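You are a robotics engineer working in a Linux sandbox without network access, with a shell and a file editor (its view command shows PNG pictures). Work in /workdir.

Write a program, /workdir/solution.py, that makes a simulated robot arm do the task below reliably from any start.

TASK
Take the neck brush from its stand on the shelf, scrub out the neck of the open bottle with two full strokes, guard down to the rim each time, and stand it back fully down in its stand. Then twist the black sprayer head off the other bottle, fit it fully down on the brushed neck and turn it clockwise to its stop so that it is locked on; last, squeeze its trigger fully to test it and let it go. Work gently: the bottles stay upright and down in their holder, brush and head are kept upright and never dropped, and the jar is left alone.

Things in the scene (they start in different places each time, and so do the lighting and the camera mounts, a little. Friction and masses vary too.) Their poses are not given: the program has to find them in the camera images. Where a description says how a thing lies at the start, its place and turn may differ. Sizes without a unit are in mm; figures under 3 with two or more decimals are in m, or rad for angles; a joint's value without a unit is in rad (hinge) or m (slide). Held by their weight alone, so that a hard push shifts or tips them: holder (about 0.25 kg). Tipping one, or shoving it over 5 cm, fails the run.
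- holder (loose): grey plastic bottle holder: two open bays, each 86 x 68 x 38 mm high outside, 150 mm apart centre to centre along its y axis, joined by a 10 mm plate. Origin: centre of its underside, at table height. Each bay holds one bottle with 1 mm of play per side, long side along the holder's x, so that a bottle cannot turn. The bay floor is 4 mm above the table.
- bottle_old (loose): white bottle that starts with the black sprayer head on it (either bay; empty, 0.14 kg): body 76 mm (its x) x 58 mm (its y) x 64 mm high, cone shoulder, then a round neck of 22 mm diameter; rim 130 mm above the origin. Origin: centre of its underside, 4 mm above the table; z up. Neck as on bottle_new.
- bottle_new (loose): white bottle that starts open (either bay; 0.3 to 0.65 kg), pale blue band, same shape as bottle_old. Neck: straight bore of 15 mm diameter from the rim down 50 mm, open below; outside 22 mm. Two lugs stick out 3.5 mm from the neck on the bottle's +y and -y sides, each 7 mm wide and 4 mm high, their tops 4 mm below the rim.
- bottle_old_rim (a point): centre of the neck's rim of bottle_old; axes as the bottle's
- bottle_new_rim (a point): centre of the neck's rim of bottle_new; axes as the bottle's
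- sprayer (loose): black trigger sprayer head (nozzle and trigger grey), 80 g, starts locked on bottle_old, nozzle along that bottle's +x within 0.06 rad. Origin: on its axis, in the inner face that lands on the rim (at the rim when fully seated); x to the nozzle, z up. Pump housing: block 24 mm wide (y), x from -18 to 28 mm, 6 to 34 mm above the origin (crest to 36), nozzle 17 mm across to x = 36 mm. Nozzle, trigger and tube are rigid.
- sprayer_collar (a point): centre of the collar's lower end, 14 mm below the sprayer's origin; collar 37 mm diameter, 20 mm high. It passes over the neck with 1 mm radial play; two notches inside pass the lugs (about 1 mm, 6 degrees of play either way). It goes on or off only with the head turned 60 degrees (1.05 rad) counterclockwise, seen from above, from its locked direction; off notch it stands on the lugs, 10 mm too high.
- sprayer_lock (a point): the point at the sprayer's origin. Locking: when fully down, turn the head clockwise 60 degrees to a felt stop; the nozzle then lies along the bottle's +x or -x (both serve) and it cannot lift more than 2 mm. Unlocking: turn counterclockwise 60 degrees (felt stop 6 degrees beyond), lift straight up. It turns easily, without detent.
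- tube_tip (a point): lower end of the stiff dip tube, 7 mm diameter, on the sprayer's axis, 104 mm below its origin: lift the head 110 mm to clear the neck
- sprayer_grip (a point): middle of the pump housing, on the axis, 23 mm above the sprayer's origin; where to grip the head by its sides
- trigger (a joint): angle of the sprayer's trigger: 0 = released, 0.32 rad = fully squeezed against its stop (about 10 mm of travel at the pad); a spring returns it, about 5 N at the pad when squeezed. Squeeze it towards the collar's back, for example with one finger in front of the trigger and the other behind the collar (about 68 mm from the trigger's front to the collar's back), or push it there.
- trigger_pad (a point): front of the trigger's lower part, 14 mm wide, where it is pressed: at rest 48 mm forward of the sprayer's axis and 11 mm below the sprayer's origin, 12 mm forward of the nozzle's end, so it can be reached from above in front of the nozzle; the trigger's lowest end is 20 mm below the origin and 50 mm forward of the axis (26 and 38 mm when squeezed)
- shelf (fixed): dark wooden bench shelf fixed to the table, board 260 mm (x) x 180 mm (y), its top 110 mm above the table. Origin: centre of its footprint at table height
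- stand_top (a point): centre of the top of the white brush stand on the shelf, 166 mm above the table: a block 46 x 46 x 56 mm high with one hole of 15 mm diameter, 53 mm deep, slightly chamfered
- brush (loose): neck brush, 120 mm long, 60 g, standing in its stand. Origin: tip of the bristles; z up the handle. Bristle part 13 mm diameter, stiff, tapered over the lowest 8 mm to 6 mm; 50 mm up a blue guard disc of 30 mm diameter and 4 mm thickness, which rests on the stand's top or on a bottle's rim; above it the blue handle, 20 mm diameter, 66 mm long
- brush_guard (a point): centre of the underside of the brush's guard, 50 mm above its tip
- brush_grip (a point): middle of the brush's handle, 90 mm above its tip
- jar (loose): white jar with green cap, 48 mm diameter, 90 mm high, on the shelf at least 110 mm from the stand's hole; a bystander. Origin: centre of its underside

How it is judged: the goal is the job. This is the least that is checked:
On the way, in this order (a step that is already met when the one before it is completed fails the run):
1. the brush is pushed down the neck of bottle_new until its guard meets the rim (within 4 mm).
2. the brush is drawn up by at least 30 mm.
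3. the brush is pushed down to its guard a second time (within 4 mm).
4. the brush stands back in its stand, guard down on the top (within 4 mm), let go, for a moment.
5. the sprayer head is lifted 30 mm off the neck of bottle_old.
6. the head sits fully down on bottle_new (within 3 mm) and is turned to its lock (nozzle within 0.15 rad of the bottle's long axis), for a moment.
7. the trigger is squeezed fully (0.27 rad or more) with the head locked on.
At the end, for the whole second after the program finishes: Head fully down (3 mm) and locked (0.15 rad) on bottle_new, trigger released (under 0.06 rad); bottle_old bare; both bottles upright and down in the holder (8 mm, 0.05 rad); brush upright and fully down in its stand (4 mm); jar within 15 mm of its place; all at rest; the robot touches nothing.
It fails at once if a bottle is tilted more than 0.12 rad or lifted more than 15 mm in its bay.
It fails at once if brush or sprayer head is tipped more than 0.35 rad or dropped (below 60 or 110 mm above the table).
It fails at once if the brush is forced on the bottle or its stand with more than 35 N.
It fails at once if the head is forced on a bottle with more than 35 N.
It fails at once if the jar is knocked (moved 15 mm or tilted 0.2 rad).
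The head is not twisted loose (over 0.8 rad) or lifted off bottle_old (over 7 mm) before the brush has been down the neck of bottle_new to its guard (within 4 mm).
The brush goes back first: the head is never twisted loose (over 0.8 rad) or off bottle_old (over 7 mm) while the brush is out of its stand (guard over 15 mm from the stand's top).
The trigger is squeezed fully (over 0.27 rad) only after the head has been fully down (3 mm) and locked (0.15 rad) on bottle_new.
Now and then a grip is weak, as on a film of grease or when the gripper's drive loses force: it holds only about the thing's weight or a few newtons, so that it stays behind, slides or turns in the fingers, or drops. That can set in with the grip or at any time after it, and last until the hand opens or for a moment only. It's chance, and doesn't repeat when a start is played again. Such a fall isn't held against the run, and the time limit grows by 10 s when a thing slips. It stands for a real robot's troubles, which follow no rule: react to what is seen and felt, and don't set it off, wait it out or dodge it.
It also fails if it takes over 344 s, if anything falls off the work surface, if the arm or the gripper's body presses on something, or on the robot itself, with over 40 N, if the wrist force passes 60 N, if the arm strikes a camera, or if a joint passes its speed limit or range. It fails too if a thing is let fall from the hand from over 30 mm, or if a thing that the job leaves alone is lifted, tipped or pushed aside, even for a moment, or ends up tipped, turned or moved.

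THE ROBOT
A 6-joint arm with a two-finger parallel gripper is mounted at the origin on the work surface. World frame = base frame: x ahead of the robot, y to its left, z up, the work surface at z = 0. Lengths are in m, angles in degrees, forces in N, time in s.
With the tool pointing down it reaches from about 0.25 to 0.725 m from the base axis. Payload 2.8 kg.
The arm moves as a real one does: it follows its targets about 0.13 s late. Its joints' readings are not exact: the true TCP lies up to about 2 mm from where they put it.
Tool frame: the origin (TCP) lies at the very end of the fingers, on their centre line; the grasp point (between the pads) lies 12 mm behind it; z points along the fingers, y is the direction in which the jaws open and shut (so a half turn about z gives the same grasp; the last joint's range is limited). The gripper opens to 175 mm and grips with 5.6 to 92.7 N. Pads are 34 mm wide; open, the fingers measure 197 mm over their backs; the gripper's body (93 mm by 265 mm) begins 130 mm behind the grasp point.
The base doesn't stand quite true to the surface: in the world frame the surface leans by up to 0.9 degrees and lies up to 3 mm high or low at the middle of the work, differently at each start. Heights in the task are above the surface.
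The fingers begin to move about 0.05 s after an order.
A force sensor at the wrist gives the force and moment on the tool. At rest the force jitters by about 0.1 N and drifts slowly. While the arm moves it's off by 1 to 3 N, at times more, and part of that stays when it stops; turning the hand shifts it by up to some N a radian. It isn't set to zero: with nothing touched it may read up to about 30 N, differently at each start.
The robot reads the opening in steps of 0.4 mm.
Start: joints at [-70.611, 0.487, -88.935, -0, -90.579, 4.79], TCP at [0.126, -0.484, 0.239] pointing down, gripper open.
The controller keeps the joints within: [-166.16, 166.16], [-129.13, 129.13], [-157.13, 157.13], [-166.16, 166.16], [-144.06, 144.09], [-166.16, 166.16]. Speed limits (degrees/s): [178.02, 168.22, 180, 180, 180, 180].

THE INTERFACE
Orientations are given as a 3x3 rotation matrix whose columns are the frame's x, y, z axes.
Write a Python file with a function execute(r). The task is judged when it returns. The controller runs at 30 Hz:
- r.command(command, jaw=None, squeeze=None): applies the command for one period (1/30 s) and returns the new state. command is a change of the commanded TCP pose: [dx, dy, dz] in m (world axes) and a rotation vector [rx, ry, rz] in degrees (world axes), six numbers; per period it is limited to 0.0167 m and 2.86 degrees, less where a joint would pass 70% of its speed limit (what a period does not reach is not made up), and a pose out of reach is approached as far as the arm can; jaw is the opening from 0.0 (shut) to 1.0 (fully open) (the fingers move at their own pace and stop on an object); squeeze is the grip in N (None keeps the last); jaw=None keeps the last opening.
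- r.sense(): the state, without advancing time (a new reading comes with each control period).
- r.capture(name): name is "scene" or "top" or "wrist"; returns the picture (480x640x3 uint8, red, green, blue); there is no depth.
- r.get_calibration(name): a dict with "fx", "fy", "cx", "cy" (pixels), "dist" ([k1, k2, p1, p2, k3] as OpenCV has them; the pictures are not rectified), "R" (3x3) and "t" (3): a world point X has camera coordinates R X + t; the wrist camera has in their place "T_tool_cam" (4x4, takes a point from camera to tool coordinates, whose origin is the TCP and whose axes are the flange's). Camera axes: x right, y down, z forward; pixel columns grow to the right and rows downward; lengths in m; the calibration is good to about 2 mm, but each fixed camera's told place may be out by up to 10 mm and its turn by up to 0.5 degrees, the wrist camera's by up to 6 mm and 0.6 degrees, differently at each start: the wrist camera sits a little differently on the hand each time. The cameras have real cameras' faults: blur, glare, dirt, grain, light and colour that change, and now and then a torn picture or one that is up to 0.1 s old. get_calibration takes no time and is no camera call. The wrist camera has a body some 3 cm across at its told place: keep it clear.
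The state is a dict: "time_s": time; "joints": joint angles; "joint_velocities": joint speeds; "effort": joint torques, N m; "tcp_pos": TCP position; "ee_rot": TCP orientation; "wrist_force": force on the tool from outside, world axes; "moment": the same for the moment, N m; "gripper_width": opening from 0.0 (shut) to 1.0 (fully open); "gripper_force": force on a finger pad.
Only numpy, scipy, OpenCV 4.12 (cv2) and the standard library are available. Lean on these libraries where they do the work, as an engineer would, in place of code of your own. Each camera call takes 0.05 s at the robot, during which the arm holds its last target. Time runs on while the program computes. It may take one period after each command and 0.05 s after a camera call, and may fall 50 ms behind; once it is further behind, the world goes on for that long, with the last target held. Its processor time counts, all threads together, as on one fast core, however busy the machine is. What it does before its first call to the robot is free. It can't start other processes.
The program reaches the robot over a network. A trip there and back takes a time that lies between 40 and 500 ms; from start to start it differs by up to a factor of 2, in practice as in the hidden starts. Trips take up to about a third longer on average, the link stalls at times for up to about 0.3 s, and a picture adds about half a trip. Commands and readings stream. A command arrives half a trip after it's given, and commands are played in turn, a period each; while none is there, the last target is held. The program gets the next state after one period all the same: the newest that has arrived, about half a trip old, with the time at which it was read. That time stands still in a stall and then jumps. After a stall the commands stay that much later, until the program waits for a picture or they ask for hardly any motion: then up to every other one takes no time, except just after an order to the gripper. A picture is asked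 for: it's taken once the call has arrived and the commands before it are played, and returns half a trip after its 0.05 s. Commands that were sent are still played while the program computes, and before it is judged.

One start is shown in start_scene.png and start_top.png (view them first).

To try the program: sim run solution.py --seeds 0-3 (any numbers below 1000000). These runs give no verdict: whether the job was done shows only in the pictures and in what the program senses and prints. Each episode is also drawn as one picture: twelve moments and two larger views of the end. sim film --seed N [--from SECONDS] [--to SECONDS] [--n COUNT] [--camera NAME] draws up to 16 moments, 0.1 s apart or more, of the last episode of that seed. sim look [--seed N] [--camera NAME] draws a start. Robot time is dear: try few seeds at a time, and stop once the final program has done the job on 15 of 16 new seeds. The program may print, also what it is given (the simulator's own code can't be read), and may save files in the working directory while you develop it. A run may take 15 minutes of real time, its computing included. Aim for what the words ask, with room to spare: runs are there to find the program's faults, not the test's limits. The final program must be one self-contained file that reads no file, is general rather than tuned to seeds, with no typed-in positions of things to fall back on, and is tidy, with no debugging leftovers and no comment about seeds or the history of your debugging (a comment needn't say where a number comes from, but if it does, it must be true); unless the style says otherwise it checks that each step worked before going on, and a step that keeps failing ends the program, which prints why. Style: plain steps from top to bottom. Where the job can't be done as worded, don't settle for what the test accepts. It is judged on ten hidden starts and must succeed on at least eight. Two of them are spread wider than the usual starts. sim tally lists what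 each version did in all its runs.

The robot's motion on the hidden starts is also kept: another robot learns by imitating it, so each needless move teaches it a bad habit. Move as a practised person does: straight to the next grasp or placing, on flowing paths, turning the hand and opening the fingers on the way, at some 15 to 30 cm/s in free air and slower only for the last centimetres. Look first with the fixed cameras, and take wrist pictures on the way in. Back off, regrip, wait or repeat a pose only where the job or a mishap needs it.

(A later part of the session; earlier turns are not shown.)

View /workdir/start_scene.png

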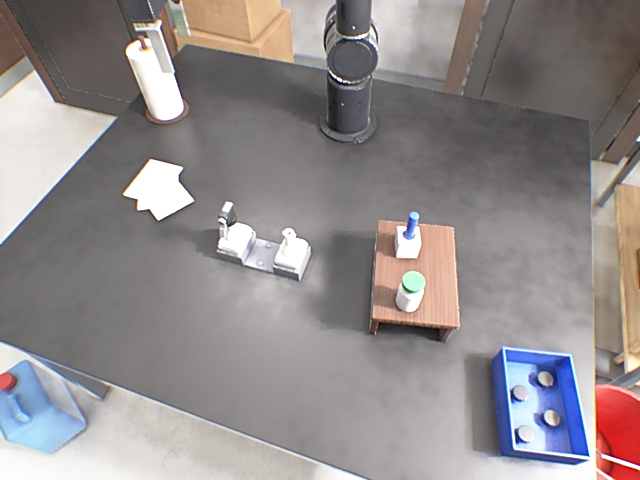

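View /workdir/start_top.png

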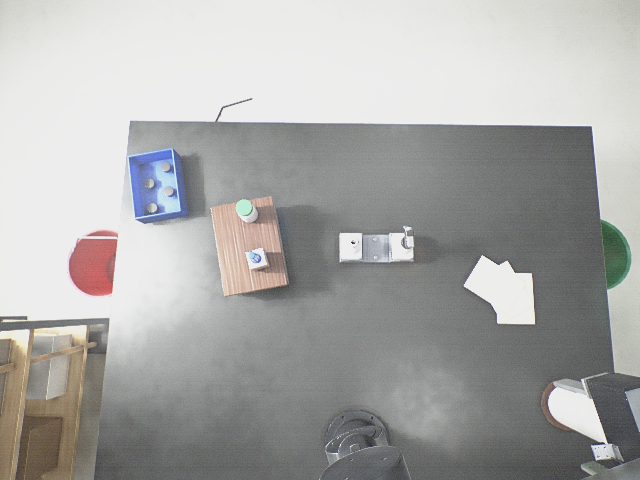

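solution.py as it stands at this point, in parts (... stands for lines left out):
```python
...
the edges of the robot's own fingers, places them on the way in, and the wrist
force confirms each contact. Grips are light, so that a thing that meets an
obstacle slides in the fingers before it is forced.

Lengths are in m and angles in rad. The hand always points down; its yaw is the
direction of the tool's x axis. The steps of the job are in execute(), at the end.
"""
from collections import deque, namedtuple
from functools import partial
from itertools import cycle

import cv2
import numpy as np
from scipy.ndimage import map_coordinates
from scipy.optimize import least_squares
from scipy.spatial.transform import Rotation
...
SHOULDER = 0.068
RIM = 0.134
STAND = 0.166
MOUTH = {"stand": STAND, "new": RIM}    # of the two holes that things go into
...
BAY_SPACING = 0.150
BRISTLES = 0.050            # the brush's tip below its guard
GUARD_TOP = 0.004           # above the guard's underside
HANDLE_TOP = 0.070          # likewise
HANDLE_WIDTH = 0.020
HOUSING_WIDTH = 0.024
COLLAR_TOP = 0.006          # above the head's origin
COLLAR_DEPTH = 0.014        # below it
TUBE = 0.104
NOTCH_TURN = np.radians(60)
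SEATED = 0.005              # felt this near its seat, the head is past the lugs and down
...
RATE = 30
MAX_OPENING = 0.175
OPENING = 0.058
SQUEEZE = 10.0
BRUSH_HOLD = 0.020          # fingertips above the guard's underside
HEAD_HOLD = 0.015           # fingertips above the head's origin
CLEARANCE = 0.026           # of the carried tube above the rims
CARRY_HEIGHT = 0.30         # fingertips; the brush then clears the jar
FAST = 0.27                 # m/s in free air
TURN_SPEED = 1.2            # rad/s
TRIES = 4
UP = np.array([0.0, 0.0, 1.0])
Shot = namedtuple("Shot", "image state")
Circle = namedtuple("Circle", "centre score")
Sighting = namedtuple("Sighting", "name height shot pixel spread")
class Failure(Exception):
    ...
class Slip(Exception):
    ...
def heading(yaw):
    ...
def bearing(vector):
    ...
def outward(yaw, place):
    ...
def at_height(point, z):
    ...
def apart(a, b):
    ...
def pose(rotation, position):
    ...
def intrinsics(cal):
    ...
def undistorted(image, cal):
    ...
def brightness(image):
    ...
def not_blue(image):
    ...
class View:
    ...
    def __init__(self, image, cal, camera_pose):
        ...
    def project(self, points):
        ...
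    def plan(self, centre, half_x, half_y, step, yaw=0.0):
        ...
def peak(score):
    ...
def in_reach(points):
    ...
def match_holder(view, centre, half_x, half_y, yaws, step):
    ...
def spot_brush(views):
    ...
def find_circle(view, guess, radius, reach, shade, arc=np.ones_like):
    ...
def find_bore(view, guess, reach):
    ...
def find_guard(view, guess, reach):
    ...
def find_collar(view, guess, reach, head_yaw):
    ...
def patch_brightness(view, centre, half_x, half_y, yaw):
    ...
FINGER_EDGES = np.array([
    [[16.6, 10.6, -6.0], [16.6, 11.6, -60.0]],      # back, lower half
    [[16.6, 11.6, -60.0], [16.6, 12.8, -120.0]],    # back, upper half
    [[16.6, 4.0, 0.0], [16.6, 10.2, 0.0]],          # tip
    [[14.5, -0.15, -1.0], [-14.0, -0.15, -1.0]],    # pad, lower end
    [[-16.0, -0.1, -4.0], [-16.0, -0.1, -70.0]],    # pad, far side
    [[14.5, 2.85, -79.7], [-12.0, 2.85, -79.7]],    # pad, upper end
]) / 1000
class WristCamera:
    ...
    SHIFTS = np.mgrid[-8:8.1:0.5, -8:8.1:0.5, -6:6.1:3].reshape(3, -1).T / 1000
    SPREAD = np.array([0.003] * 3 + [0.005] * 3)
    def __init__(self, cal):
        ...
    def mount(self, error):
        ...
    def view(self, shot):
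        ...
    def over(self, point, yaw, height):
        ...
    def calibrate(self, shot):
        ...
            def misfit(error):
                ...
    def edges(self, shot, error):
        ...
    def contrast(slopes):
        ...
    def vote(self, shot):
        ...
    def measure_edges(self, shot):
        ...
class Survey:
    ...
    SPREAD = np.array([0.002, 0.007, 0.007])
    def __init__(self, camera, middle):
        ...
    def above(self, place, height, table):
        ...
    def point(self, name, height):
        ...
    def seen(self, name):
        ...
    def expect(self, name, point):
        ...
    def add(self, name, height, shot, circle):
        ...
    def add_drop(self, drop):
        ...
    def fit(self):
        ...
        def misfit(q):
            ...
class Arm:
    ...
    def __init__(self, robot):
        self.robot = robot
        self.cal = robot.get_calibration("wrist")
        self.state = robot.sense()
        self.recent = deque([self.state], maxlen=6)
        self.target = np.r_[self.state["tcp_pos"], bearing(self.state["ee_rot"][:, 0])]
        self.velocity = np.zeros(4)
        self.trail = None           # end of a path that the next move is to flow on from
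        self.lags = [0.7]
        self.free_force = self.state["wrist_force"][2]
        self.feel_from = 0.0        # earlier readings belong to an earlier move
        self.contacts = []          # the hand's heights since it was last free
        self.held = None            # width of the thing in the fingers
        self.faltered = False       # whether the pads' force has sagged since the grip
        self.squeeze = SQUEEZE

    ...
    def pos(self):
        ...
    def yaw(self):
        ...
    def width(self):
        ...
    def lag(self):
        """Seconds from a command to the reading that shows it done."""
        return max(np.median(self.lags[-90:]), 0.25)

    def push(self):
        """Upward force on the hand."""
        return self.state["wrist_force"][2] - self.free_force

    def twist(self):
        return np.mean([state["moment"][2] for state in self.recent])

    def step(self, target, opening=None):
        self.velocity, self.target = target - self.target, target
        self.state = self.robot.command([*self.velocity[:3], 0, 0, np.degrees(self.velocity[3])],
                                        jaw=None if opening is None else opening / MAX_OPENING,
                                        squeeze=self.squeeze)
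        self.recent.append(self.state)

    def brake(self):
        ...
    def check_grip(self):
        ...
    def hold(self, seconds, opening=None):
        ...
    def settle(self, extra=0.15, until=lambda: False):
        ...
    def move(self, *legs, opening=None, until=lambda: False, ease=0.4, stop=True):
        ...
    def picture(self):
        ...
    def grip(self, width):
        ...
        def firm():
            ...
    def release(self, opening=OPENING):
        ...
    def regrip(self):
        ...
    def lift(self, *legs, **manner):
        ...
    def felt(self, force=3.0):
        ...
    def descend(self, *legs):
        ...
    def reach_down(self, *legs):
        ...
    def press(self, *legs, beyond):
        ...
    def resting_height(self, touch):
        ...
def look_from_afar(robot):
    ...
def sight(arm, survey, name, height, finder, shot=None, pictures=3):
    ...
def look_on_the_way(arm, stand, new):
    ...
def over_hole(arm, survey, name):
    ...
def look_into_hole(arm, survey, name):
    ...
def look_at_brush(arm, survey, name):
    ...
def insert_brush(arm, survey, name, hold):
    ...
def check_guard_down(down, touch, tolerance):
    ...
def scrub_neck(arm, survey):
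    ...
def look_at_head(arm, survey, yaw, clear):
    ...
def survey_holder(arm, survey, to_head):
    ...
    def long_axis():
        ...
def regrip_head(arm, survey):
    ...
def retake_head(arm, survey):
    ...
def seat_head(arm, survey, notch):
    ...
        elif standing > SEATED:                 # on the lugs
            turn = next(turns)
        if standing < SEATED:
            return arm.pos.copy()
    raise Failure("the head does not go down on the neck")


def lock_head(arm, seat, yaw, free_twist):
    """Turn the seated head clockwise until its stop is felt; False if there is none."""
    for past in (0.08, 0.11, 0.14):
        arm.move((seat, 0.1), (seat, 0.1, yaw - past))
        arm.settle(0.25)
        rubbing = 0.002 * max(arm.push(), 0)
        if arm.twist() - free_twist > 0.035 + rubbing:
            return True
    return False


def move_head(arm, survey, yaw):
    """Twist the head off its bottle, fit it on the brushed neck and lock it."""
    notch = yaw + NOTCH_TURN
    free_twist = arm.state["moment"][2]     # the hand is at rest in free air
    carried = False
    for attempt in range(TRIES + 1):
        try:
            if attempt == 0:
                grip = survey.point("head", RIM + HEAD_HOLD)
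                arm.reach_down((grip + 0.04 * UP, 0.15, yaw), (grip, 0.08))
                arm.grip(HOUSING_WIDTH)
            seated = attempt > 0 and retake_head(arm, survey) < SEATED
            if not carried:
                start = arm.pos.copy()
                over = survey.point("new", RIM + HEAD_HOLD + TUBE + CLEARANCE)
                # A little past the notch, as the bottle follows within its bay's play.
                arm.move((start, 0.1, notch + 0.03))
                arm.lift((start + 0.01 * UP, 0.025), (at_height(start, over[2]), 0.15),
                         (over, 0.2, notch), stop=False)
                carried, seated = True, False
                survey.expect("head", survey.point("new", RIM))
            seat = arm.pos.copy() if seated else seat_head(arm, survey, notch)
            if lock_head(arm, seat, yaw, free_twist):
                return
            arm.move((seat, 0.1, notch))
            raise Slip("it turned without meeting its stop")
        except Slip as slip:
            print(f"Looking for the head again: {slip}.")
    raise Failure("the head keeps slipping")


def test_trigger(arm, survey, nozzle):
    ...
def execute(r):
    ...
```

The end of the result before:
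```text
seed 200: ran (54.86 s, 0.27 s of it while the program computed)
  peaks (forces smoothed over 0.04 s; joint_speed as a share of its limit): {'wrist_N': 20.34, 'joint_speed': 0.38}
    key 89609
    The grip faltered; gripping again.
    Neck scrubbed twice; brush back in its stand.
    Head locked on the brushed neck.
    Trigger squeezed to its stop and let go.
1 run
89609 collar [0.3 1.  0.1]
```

```bash
cd /workdir && python3 plot.py 89609 28 52 m1.png; cat > lk.py <<'EOF'
import pickle,sys,glob,os,numpy as np
np.set_printoptions(precision=3,suppress=True,linewidth=200)
fs=sorted(glob.glob('d/r_*.pkl'),key=os.path.getmtime)
for f in fs[-45:]:
    D=pickle.load(open(f,'rb'));L=D['log']
    if len(L)<300: continue
    g=lambda k:np.array([l[3][k] for l in L])
    P,F,W,t,gf,R,M=g('tcp_pos'),g('wrist_force'),g('gripper_width')*175,g('time_s'),g('gripper_force'),g('ee_rot'),g('moment')
    yaw=np.unwrap(np.arctan2(R[:,1,0],R[:,0,0]))
    hd=(abs(W-24)<1)&(gf>5)
    if hd.sum()<30: continue
    i0=np.argmax(hd); i1=np.nonzero(hd)[0][-1]
    free=M[i0-12:i0-4,2].mean()
    top=yaw[hd].max(); 
    # last turn
    j=i1
    while yaw[j]<yaw[i0]+0.9 and j>i0: j-=1
    seg=np.arange(j,i1+1); a=yaw[seg]-yaw[i0]
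    prof=[M[seg[np.argmin(abs(a-x))],2]-free for x in (0.8,0.6,0.4,0.2,0.1,0.03,0,-0.03,-0.05,-0.07)]
    print(os.path.basename(f)[2:-4].rjust(8),np.array(prof),'end %.3f at %.3f'%(M[i1-5:i1,2].mean()-free,yaw[i1]-yaw[i0]),'after %.3f'%(M[i1+3:i1+7,2].mean()-free), 'Fz %.1f'%(F[i1-3,2]-F[i1+5,2]))
EOF
python3 lk.py
```

View /workdir/m1.png

```text
   78372 [-0.05  -0.037 -0.024 -0.014 -0.002  0.007  0.03   0.046  0.048  0.048] end 0.052 at -0.039 after 0.005 Fz 9.3
   98053 [-0.026 -0.014 -0.016  0.009  0.001  0.012  0.005  0.023  0.041  0.075] end 0.072 at -0.070 after 0.005 Fz -1.9
   92820 [-0.092 -0.07  -0.054 -0.031 -0.021 -0.003  0.002  0.013  0.04   0.045] end 0.049 at -0.070 after 0.018 Fz -1.2
  119161 [0.069 0.058 0.015 0.02  0.019 0.01  0.018 0.053 0.05  0.05 ] end 0.057 at -0.039 after 0.008 Fz 5.9
   52820 [-0.096 -0.073 -0.053 -0.017  0.007  0.033  0.055  0.059  0.07   0.075] end 0.087 at -0.065 after 0.007 Fz 9.3
   75757 [ 0.446  0.316  0.167  0.063  0.026  0.01   0.007 -0.004  0.017  0.026] end 0.030 at -0.065 after -0.014 Fz -1.7
   99276 [0.551 0.477 0.329 0.198 0.095 0.037 0.036 0.035 0.014 0.041] end 0.119 at -0.099 after -0.082 Fz 9.2
   94639 [0.125 0.076 0.06  0.028 0.017 0.004 0.004 0.02  0.032 0.03 ] end 0.100 at -0.100 after -0.010 Fz -2.9
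   61695 [ 0.038  0.034  0.022  0.01  -0.006  0.001 -0.001  0.029  0.058  0.036] end 0.122 at -0.100 after 0.002 Fz -1.5
  113129 [-0.13  -0.085 -0.054 -0.018 -0.007 -0.007  0.028  0.023  0.043  0.05 ] end 0.049 at -0.065 after 0.008 Fz -1.8
  114174 [0.079 0.058 0.047 0.025 0.018 0.005 0.005 0.005 0.032 0.02 ] end 0.088 at -0.100 after -0.017 Fz -1.7
  110755 [ 0.196  0.093  0.015 -0.013 -0.003  0.009  0.034  0.057  0.071  0.096] end 0.108 at -0.065 after 0.023 Fz 6.2
   70832 [ 0.808  0.583  0.401  0.18   0.087  0.007  0.007  0.001  0.001 -0.011] end 0.032 at -0.099 after -0.073 Fz -2.7
   90688 [-0.675 -0.504 -0.321 -0.141 -0.06  -0.007  0.015  0.049  0.094  0.144] end 0.145 at -0.064 after 0.061 Fz 7.6
  117394 [0.101 0.097 0.082 0.063 0.043 0.026 0.032 0.048 0.043 0.072] end 0.079 at -0.085 after -0.017 Fz 12.3
  105850 [0.173 0.141 0.095 0.058 0.033 0.022 0.017 0.029 0.04  0.08 ] end 0.090 at -0.085 after -0.014 Fz 10.9
  111346 [ 0.046  0.102  0.094  0.081  0.037  0.005  0.01  -0.006  0.008 -0.001] end 0.051 at -0.115 after -0.044 Fz -5.7
   80434 [ 0.073  0.044  0.027  0.011  0.021 -0.01   0.007  0.023  0.079  0.081] end 0.080 at -0.083 after 0.006 Fz 6.8
  101494 [0.177 0.177 0.154 0.103 0.07  0.031 0.041 0.05  0.039 0.064] end 0.075 at -0.085 after -0.042 Fz 14.1
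   90456 [0.013 0.038 0.036 0.038 0.013 0.03  0.044 0.062 0.071 0.099] end 0.113 at -0.085 after -0.002 Fz 12.2
   71703 [0.116 0.088 0.076 0.044 0.022 0.016 0.006 0.018 0.074 0.07 ] end 0.076 at -0.084 after -0.009 Fz 8.8
  130321 [-0.154 -0.119 -0.07  -0.036 -0.013 -0.011  0.008  0.012  0.036  0.048] end 0.102 at -0.085 after 0.022 Fz -2.7
   85976 [0.098 0.09  0.056 0.025 0.025 0.037 0.049 0.039 0.052 0.117] end 0.158 at -0.084 after 0.002 Fz 6.3
   80730 [-0.114 -0.062 -0.027 -0.006  0.035  0.036  0.031  0.058  0.113  0.132] end 0.118 at -0.085 after 0.022 Fz -2.6
   99363 [0.056 0.045 0.031 0.019 0.013 0.007 0.009 0.014 0.035 0.028] end 0.073 at -0.115 after 0.001 Fz -1.2
   95639 [ 0.067  0.012 -0.022 -0.005 -0.002  0.027  0.027  0.048  0.065  0.089] end 0.120 at -0.084 after 0.031 Fz 1.0
  114868 [-0.148 -0.056 -0.001  0.012  0.009 -0.017 -0.017 -0.002 -0.003  0.024] end 0.027 at -0.080 after -0.020 Fz -0.3
   80369 [0.294 0.262 0.207 0.113 0.07  0.03  0.045 0.024 0.018 0.008] end 0.095 at -0.110 after -0.060 Fz 8.3
   89609 [ 1.026  0.763  0.534  0.28   0.172  0.073  0.026 -0.003  0.012  0.024] end 0.126 at -0.138 after -0.148 Fz 14.9
```

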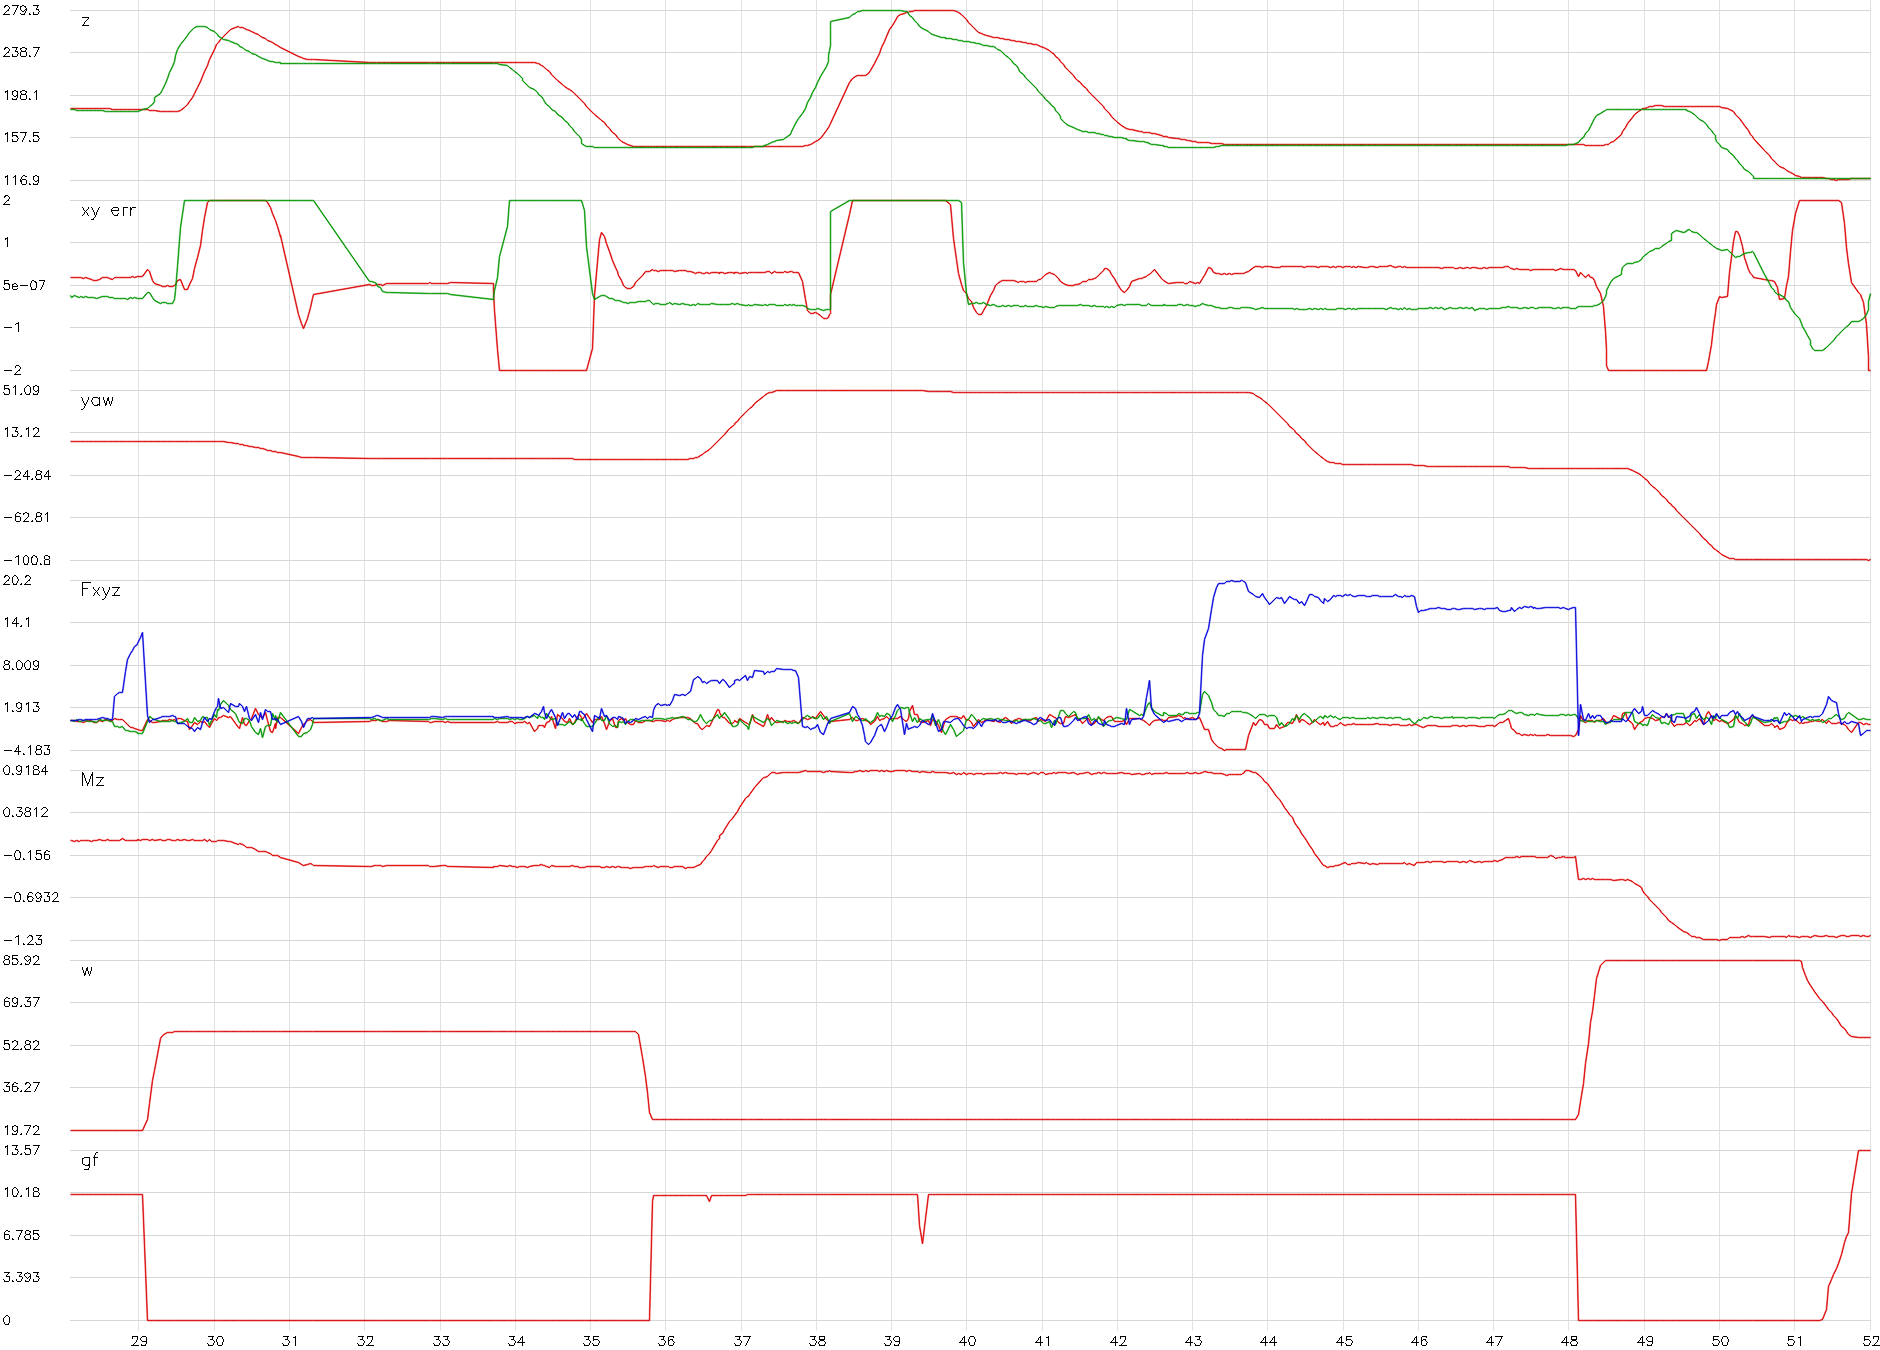

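```bash
cd /workdir && cat > lk2.py <<'EOF'
import pickle,sys,glob,os,numpy as np
np.set_printoptions(precision=3,suppress=True,linewidth=200)
fs=sorted(glob.glob('d/r_*.pkl'),key=os.path.getmtime)
E=[]
for f in fs[-45:]:
    D=pickle.load(open(f,'rb'));L=D['log']
    if len(L)<300: continue
    g=lambda k:np.array([l[3][k] for l in L])
    P,F,W,t,gf,R,M=g('tcp_pos'),g('wrist_force'),g('gripper_width')*175,g('time_s'),g('gripper_force'),g('ee_rot'),g('moment')[:,2]
    yaw=np.unwrap(np.arctan2(R[:,1,0],R[:,0,0]))
    hd=(abs(W-24)<1)&(gf>5)
    if hd.sum()<30: continue
    i0=np.argmax(hd); i1=np.nonzero(hd)[0][-1]
    free=M[i0-12:i0-4].mean()
    j=i1
    while yaw[j]<yaw[i0]+1.0 and j>i0: j-=1
    seg=np.arange(j,i1+1); a=yaw[seg]-yaw[i0]; m=M[seg]
    after=M[i1+3:i1+9].mean(); end=M[i1-5:i1].mean(); e=a[-1]
    o=[]
    for lo,hi in((.06,.95),(.06,.6)):
        k=(a>lo)&(a<hi); p=np.polyfit(a[k],m[k],2)
        o+=[np.polyval(p,e)-after, free+np.polyval(p,e)-np.polyval(p,0)-after]
    k=(a>.06)&(a<.35); p=np.polyfit(a[k],m[k],1); o+=[np.polyval(p,e)-after, free+p[0]*e-after, free-after]
    E.append(o)
    print(os.path.basename(f)[2:-4].rjust(8),'true %.3f at %.3f'%(end-after,e),np.array(o),'Fz %.1f'%(F[i1-3,2]-F[i1+5,2]))
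E=np.array(E);print(E.mean(0),E.std(0),abs(E).max(0))
EOF
python3 lk2.py
```

```text
   78372 true 0.043 at -0.039 [ 0.007 -0.005  0.008 -0.005  0.006 -0.006 -0.009] Fz 9.3
   98053 true 0.067 at -0.070 [ 0.019  0.002  0.004 -0.004  0.014 -0.    -0.005] Fz -1.9
   92820 true 0.032 at -0.070 [-0.008 -0.007 -0.008 -0.007 -0.01  -0.008 -0.017] Fz -1.2
  119161 true 0.053 at -0.039 [ 0.022 -0.002 -0.043 -0.022  0.018 -0.004 -0.004] Fz 5.9
   52820 true 0.079 at -0.065 [ 0.038  0.008  0.039  0.009  0.029  0.004 -0.008] Fz 9.3
   75757 true 0.043 at -0.065 [-0.035 -0.013 -0.041 -0.016 -0.045 -0.018  0.013] Fz -1.7
   99276 true 0.202 at -0.099 [-0.018 -0.019 -0.016 -0.017 -0.011 -0.01   0.083] Fz 9.2
   94639 true 0.108 at -0.100 [ 0.009  0.002  0.014  0.006 -0.002 -0.004  0.008] Fz -2.9
   61695 true 0.121 at -0.100 [-0.022 -0.012 -0.017 -0.009 -0.022 -0.011 -0.002] Fz -1.5
  113129 true 0.039 at -0.065 [-0.004 -0.005 -0.009 -0.007 -0.005 -0.004 -0.01 ] Fz -1.8
  114174 true 0.102 at -0.100 [ 0.002  0.001 -0.023 -0.011 -0.009 -0.002  0.014] Fz -1.7
  110755 true 0.085 at -0.065 [ 0.011 -0.006  0.033  0.002 -0.022 -0.023 -0.023] Fz 6.2
   70832 true 0.104 at -0.099 [-0.03  -0.019 -0.029 -0.019 -0.037 -0.023  0.072] Fz -2.7
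   90688 true 0.087 at -0.064 [ 0.033  0.004  0.001 -0.007 -0.001 -0.007 -0.058] Fz 7.6
  117394 true 0.094 at -0.085 [ 0.006 -0.006  0.003 -0.006  0.02   0.001  0.015] Fz 12.3
  105850 true 0.101 at -0.085 [-0.    -0.009  0.003 -0.007  0.005 -0.006  0.011] Fz 10.9
  111346 true 0.095 at -0.115 [-0.014 -0.013 -0.004 -0.008  0.029  0.015  0.044] Fz -5.7
   80434 true 0.074 at -0.083 [ 0.011 -0.001  0.015  0.    -0.001 -0.008 -0.006] Fz 6.8
  101494 true 0.115 at -0.085 [ 0.02   0.     0.019 -0.001  0.044  0.013  0.04 ] Fz 14.1
   90456 true 0.112 at -0.085 [ 0.008 -0.01  -0.002 -0.014  0.012 -0.006 -0.001] Fz 12.2
   71703 true 0.085 at -0.084 [-0.001 -0.008  0.002 -0.006  0.014 -0.001  0.009] Fz 8.8
  130321 true 0.083 at -0.085 [-0.008 -0.005 -0.02  -0.011 -0.012 -0.006 -0.019] Fz -2.7
   85976 true 0.158 at -0.084 [-0.022 -0.016  0.005 -0.005 -0.011 -0.012  0.001] Fz 6.3
   80730 true 0.097 at -0.085 [ 0.037 -0.008  0.069  0.007  0.057 -0.    -0.021] Fz -2.6
   99363 true 0.074 at -0.115 [ 0.001 -0.006  0.008 -0.002 -0.001 -0.007  0.001] Fz -1.2
   95639 true 0.087 at -0.084 [ 0.013 -0.011  0.012 -0.012 -0.022 -0.028 -0.033] Fz 1.0
  114868 true 0.046 at -0.080 [0.007 0.006 0.003 0.004 0.036 0.022 0.018] Fz -0.3
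   80369 true 0.158 at -0.110 [ 0.012 -0.002  0.016 -0.001  0.047  0.016  0.063] Fz 8.3
   89609 true 0.273 at -0.138 [-0.026 -0.042 -0.028 -0.044 -0.004 -0.028  0.148] Fz 14.9
[ 0.002 -0.007  0.    -0.007  0.004 -0.005  0.011] [0.019 0.009 0.023 0.01  0.024 0.012 0.04 ] [0.038 0.042 0.069 0.044 0.057 0.028 0.148]
```

```bash
cd /workdir && python3 - <<'EOF'
s=open('lk2.py').read()
a=s.index("    o=[]"); b=s.index("    E.append(o)")
s=s[:a]+"""    o=[]
    ip=[p[3] for p in D['pics'] if p[0]=='wrist' and p[3]<i0][-1]
    A=yaw[ip:i1]-yaw[i0]; MM=M[ip:i1]
    k=(A>.06)&(A<.95); p=np.polyfit(A[k],MM[k],2)
    o+=[np.polyval(p,e)-after, free+np.polyval(p,e)-np.polyval(p,0)-after, MM[0]+np.polyval(p,e)-np.polyval(p,A[0])-after]
    k=np.ones(len(A),bool); k[i0-ip:]=(A[i0-ip:]>.06); k&=A<.95
    for deg in (2,3):
        p=np.polyfit(A[k],MM[k],deg); o+=[np.polyval(p,e)-after]
    o+=[A[0]]
"""+s[b:]
open('lk3.py','w').write(s)
EOF
python3 lk3.py
```

```text
   78372 true 0.043 at -0.039 [ 0.002 -0.004 -0.002 -0.005 -0.007 -0.016] Fz 9.3
   98053 true 0.067 at -0.070 [-0.015 -0.004 -0.009 -0.002  0.002  0.033] Fz -1.9
   92820 true 0.032 at -0.070 [-0.028 -0.008 -0.005 -0.002  0.003 -0.02 ] Fz -1.2
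  119161 true 0.053 at -0.039 [-0.017 -0.006 -0.011 -0.006 -0.004  0.048] Fz 5.9
   52820 true 0.079 at -0.065 [ 0.027  0.011 -0.006  0.001  0.002 -0.135] Fz 9.3
   75757 true 0.043 at -0.065 [-0.012 -0.006  0.001 -0.007  0.001  0.068] Fz -1.7
   99276 true 0.202 at -0.099 [-0.039 -0.021 -0.025 -0.015 -0.004  0.028] Fz 9.2
   94639 true 0.108 at -0.100 [-0.007  0.001  0.012  0.002  0.002 -0.045] Fz -2.9
   61695 true 0.121 at -0.100 [-0.031 -0.01   0.    -0.     0.014 -0.034] Fz -1.5
  113129 true 0.039 at -0.065 [-0.021 -0.005 -0.007 -0.002  0.002  0.046] Fz -1.8
  114174 true 0.102 at -0.100 [-0.003  0.     0.005  0.002  0.001 -0.124] Fz -1.7
  110755 true 0.085 at -0.065 [ 0.001 -0.005  0.009 -0.001 -0.002 -0.019] Fz 6.2
   70832 true 0.104 at -0.099 [-0.044 -0.021 -0.018 -0.011 -0.005 -0.061] Fz -2.7
   90688 true 0.087 at -0.064 [ 0.008  0.002 -0.007  0.003  0.003 -0.05 ] Fz 7.6
  117394 true 0.094 at -0.085 [-0.018 -0.008 -0.007 -0.007 -0.009 -0.01 ] Fz 12.3
  105850 true 0.101 at -0.085 [-0.012 -0.007 -0.003 -0.005 -0.004 -0.003] Fz 10.9
  111346 true 0.095 at -0.115 [-0.018 -0.008 -0.006 -0.004 -0.001 -0.025] Fz -5.7
   80434 true 0.074 at -0.083 [-0.019 -0.006 -0.009 -0.006 -0.003  0.03 ] Fz 6.8
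  101494 true 0.115 at -0.085 [-0.006 -0.002 -0.001  0.    -0.003  0.008] Fz 14.1
   90456 true 0.112 at -0.085 [-0.004 -0.011 -0.023 -0.011 -0.015 -0.007] Fz 12.2
   71703 true 0.085 at -0.084 [-0.018 -0.007 -0.015 -0.003  0.001  0.007] Fz 8.8
  130321 true 0.083 at -0.085 [-0.012 -0.004 -0.006  0.001  0.004 -0.016] Fz -2.7
   85976 true 0.158 at -0.084 [-0.016 -0.011 -0.017 -0.006 -0.002  0.02 ] Fz 6.3
   80730 true 0.097 at -0.085 [ 0.006 -0.008  0.001 -0.007 -0.008 -0.022] Fz -2.6
   99363 true 0.074 at -0.115 [-0.019 -0.009 -0.001  0.     0.01  -0.01 ] Fz -1.2
   95639 true 0.087 at -0.084 [-0.016 -0.016 -0.01  -0.013 -0.008  0.019] Fz 1.0
  114868 true 0.046 at -0.080 [-0.001  0.007  0.006  0.002  0.001 -0.016] Fz -0.3
   80369 true 0.158 at -0.110 [-0.019 -0.011 -0.02  -0.006 -0.001  0.024] Fz 8.3
   89609 true 0.273 at -0.138 [-0.053 -0.043 -0.059 -0.034 -0.034  0.013] Fz 14.9
[-0.014 -0.008 -0.008 -0.005 -0.002 -0.009] [0.016 0.009 0.013 0.007 0.008 0.044] [0.053 0.043 0.059 0.034 0.034 0.135]
```

```bash
cd /workdir && cat > fz.py <<'EOF'
import pickle,sys,glob,os,numpy as np
np.set_printoptions(precision=1,suppress=True,linewidth=200)
fs=sorted(glob.glob('d/r_*.pkl'),key=os.path.getmtime)
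for f in fs[-45:]:
    D=pickle.load(open(f,'rb'));L=D['log']
    if len(L)<300: continue
    g=lambda k:np.array([l[3][k] for l in L])
    P,F,W,t,gf,R,M=g('tcp_pos'),g('wrist_force'),g('gripper_width')*175,g('time_s'),g('gripper_force'),g('ee_rot'),g('moment')[:,2]
    yaw=np.unwrap(np.arctan2(R[:,1,0],R[:,0,0]))
    hd=(abs(W-24)<1)&(gf>5)
    if hd.sum()<30: continue
    i0=np.argmax(hd); i1=np.nonzero(hd)[0][-1]
    pic=[p for p in D['pics'] if p[0]=='wrist' and p[3]<i0][-1]
    f0=pic[2]['wrist_force']
    h=P[:,2]-P[i1,2]; near=np.linalg.norm(P[:,:2]-P[i1,:2],axis=1)<.004
    a=hd&near&(h>.016)&(h<.11)
    tr=(np.arange(len(h))>i1+5)&(abs(yaw-yaw[-1])<.02)&(W>84)
    A=yaw[pic[3]:i1]-yaw[i0]; MM=M[pic[3]:i1]; k=(A>.06)|(gf[pic[3]:i1]<1)
    e=[np.polyval(np.polyfit(A[kk],MM[kk],2),A[-1])-M[i1+3:i1+9].mean() for kk in (k,k&(A<.95))]
    print(os.path.basename(f)[2:-4].rjust(8),'notch',np.median(F[a],0)-f0,'trigger',np.median(F[tr],0)-f0, 'err %.3f %.3f'%tuple(e))
EOF
python3 fz.py 2>/dev/null
```

```text
   78372 notch [-1.3  0.4 -0.8] trigger [-0.1 -0.1 -0.2] err -0.007 -0.005
   98053 notch [-0.1 -0.7 -0.3] trigger [ 1.4 -0.2 -0. ] err -0.003 -0.002
   92820 notch [-1.  -4.9 -0.8] trigger [ 6.8  0.2 -0.4] err -0.001 -0.002
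  119161 notch [-2.9  1.1 -0.7] trigger [ 0.1 -0.2 -0.1] err -0.008 -0.006
   52820 notch [ 2.4  0.9 -0.8] trigger [-1.9  1.7 -0.3] err 0.001 0.001
   75757 notch [-0.5 -2.7 -0.5] trigger [4.1 0.4 0.1] err -0.011 -0.007
   99276 notch [ 0.6 -2.  -0.9] trigger [ 1.6  1.5 -0.3] err -0.016 -0.015
   94639 notch [-1.4 -0.8 -0.8] trigger [ 1.7 -1.6 -0.1] err -0.001 0.002
   61695 notch [ 0.9  3.6 -0.6] trigger [-4.4 -0.5  0.1] err -0.001 -0.000
  113129 notch [-1.9 -0.5 -0.6] trigger [ 1.2 -2.7 -0.1] err 0.001 -0.002
  114174 notch [ 0.4  1.2 -0.7] trigger [-1.6  0.  -0.2] err 0.001 0.001
  110755 notch [ 1.9 -0.2 -0.6] trigger [-0.4  2.5  0.3] err -0.004 -0.001
   70832 notch [ 1.2 -0.5 -0.7] trigger [-0.3  1.4  0.2] err -0.018 -0.011
   90688 notch [ 1.1  0.3 -1. ] trigger [-0.7  0.8  0. ] err 0.006 0.003
  117394 notch [-0.5  2.3 -0.6] trigger [-2.9 -1.5 -0.5] err -0.009 -0.007
  105850 notch [-0.9 -1.6 -0.9] trigger [ 1.8 -0.5 -0.2] err -0.007 -0.005
  111346 notch [ 0.5 -1.5 -0.9] trigger [ 1.7  0.9 -0.2] err -0.003 -0.004
   80434 notch [-0.4  0.2 -0.9] trigger [-0.9 -0.3 -0.4] err -0.008 -0.006
  101494 notch [ 1.5 -0.8 -0.3] trigger [0.3 2.2 0. ] err -0.002 0.000
   90456 notch [-0.4 -0.6 -0.6] trigger [ 0.9 -0.2  0.1] err -0.013 -0.012
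   71703 notch [ 0.4 -1.7 -0.7] trigger [ 2.4  0.9 -0.2] err -0.003 -0.003
  130321 notch [-0.1 -1.3 -0.7] trigger [1.5 0.1 0.2] err 0.001 0.001
   85976 notch [ 0.1 -0.6 -0.3] trigger [1.  0.2 0.4] err -0.008 -0.006
   80730 notch [nan nan nan] trigger [-1.1 -2.3  0. ] err -0.004 -0.007
   99363 notch [-1.4  0.2 -0.6] trigger [-0.3 -0.7 -0.4] err 0.001 0.000
   95639 notch [ 0.8 -1.5 -0.8] trigger [ 2.2  1.1 -0.2] err -0.016 -0.013
  114868 notch [ 2.8 -0.6 -0.7] trigger [ 0.3  3.6 -0.6] err 0.002 0.002
   80369 notch [ 2.2  0.6 -0.7] trigger [-1.2  2.7 -0.1] err -0.012 -0.006
   89609 notch [ 0.3 -0.2 -0.7] trigger [-0.2 -0.1 -0. ] err -0.046 -0.034
```

```bash
cd /workdir && python3 - <<'EOF'
s=open('solution.py').read()
def rep(a,b):
    global s
    assert s.count(a)==1,(a,s.count(a))
    s=s.replace(a,b)
rep("from collections import deque, namedtuple","from collections import namedtuple")
rep("        self.recent = deque([self.state], maxlen=6)\n","        self.readings = []\n")
rep("        self.recent.append(self.state)\n","        self.readings.append(self.state)\n")
rep('''    def twist(self):
        return np.mean([state["moment"][2] for state in self.recent])

''','')
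rep('''def lock_head(arm, seat, yaw, free_twist):
''','''def twist_felt(readings, yaw):
    """The moment about the vertical in the last of the readings, less the sensor's zero.

    The zero shifts as the hand turns, so it is fitted to the readings taken with empty
    fingers or on the easy way between the lock, at yaw, and the notch.
    """
    axes, moments, grips = (np.array([state[key] for state in readings])
                            for key in ("ee_rot", "moment", "gripper_force"))
    turn = np.arctan2(axes[..., 0] @ heading(yaw + np.pi / 2), axes[..., 0] @ heading(yaw))
    free = ((grips < 1) | (turn > 0.06)) & (turn < NOTCH_TURN - 0.1)
    zero = np.polyfit(turn[free], moments[free, 2], 2)
    return np.mean(moments[-6:, 2] - np.polyval(zero, turn[-6:]))


def lock_head(arm, seat, yaw, first_reading):
''')
rep("        if arm.twist() - free_twist > 0.035 + rubbing:","        if twist_felt(arm.readings[first_reading:], yaw) > 0.035 + rubbing:")
rep('''    free_twist = arm.state["moment"][2]     # the hand is at rest in free air
''','''    first_reading = len(arm.readings)
''')
rep("lock_head(arm, seat, yaw, free_twist):","lock_head(arm, seat, yaw, first_reading):")
open('solution.py','w').write(s)
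EOF
grep -n "recent\|free_twist\|\.twist(" solution.py; awk 'length>100{print FNR}' solution.py
cat > lk4.py <<'EOF'
import pickle,glob,os,numpy as np, solution as S
for f in sorted(glob.glob('d/r_*.pkl'),key=os.path.getmtime)[-45:]:
    D=pickle.load(open(f,'rb'));L=D['log']
    if len(L)<300: continue
    g=lambda k:np.array([l[3][k] for l in L]); W,gf,R,M,F=g('gripper_width')*175,g('gripper_force'),g('ee_rot'),g('moment')[:,2],g('wrist_force')[:,2]
    yaw=np.unwrap(np.arctan2(R[:,1,0],R[:,0,0])); hd=(abs(W-24)<1)&(gf>5)
    if hd.sum()<30: continue
    i0=np.argmax(hd); i1=np.nonzero(hd)[0][-1]; ip=[p[3] for p in D['pics'] if p[0]=='wrist' and p[3]<i0][-1]
    st=[l[3] for l in L]; j=i1
    while yaw[j]<yaw[i0]+0.06: j-=1
    print(f[4:-4].rjust(7),'felt %.3f true %.3f | before the stop %.3f | threshold %.3f'%(S.twist_felt(st[ip:i1],yaw[i0]),M[i1-6:i1].mean()-M[i1+3:i1+9].mean(),S.twist_felt(st[ip:j],yaw[i0]),.035+.002*max(F[i1-3]-F[i1+5],0)))
EOF
python3 lk4.py
```

```text
  78372 felt 0.047 true 0.042 | before the stop 0.013 | threshold 0.054
  98053 felt 0.069 true 0.067 | before the stop 0.014 | threshold 0.035
  92820 felt 0.031 true 0.029 | before the stop 0.012 | threshold 0.035
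 119161 felt 0.061 true 0.055 | before the stop 0.021 | threshold 0.047
  52820 felt 0.078 true 0.079 | before the stop 0.029 | threshold 0.054
  75757 felt 0.050 true 0.043 | before the stop 0.002 | threshold 0.035
  99276 felt 0.218 true 0.202 | before the stop 0.013 | threshold 0.053
  94639 felt 0.107 true 0.109 | before the stop 0.008 | threshold 0.035
  61695 felt 0.123 true 0.123 | before the stop 0.006 | threshold 0.035
 113129 felt 0.040 true 0.038 | before the stop 0.014 | threshold 0.035
 114174 felt 0.100 true 0.102 | before the stop 0.002 | threshold 0.035
 110755 felt 0.087 true 0.086 | before the stop 0.011 | threshold 0.047
  70832 felt 0.113 true 0.102 | before the stop -0.000 | threshold 0.035
  90688 felt 0.083 true 0.086 | before the stop 0.025 | threshold 0.050
 117394 felt 0.100 true 0.093 | before the stop 0.015 | threshold 0.060
 105850 felt 0.106 true 0.101 | before the stop 0.013 | threshold 0.057
 111346 felt 0.099 true 0.095 | before the stop 0.014 | threshold 0.035
  80434 felt 0.080 true 0.075 | before the stop 0.014 | threshold 0.049
 101494 felt 0.117 true 0.117 | before the stop 0.021 | threshold 0.063
  90456 felt 0.124 true 0.113 | before the stop 0.015 | threshold 0.059
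  71703 felt 0.088 true 0.085 | before the stop 0.015 | threshold 0.053
 130321 felt 0.086 true 0.087 | before the stop 0.008 | threshold 0.035
  85976 felt 0.165 true 0.159 | before the stop 0.007 | threshold 0.048
  80730 felt 0.103 true 0.096 | before the stop 0.030 | threshold 0.035
  99363 felt 0.074 true 0.074 | before the stop 0.010 | threshold 0.035
  95639 felt 0.097 true 0.085 | before the stop 0.018 | threshold 0.037
 114868 felt 0.043 true 0.045 | before the stop 0.012 | threshold 0.035
  80369 felt 0.166 true 0.160 | before the stop 0.006 | threshold 0.052
  89609 felt 0.307 true 0.273 | before the stop 0.021 | threshold 0.065
```

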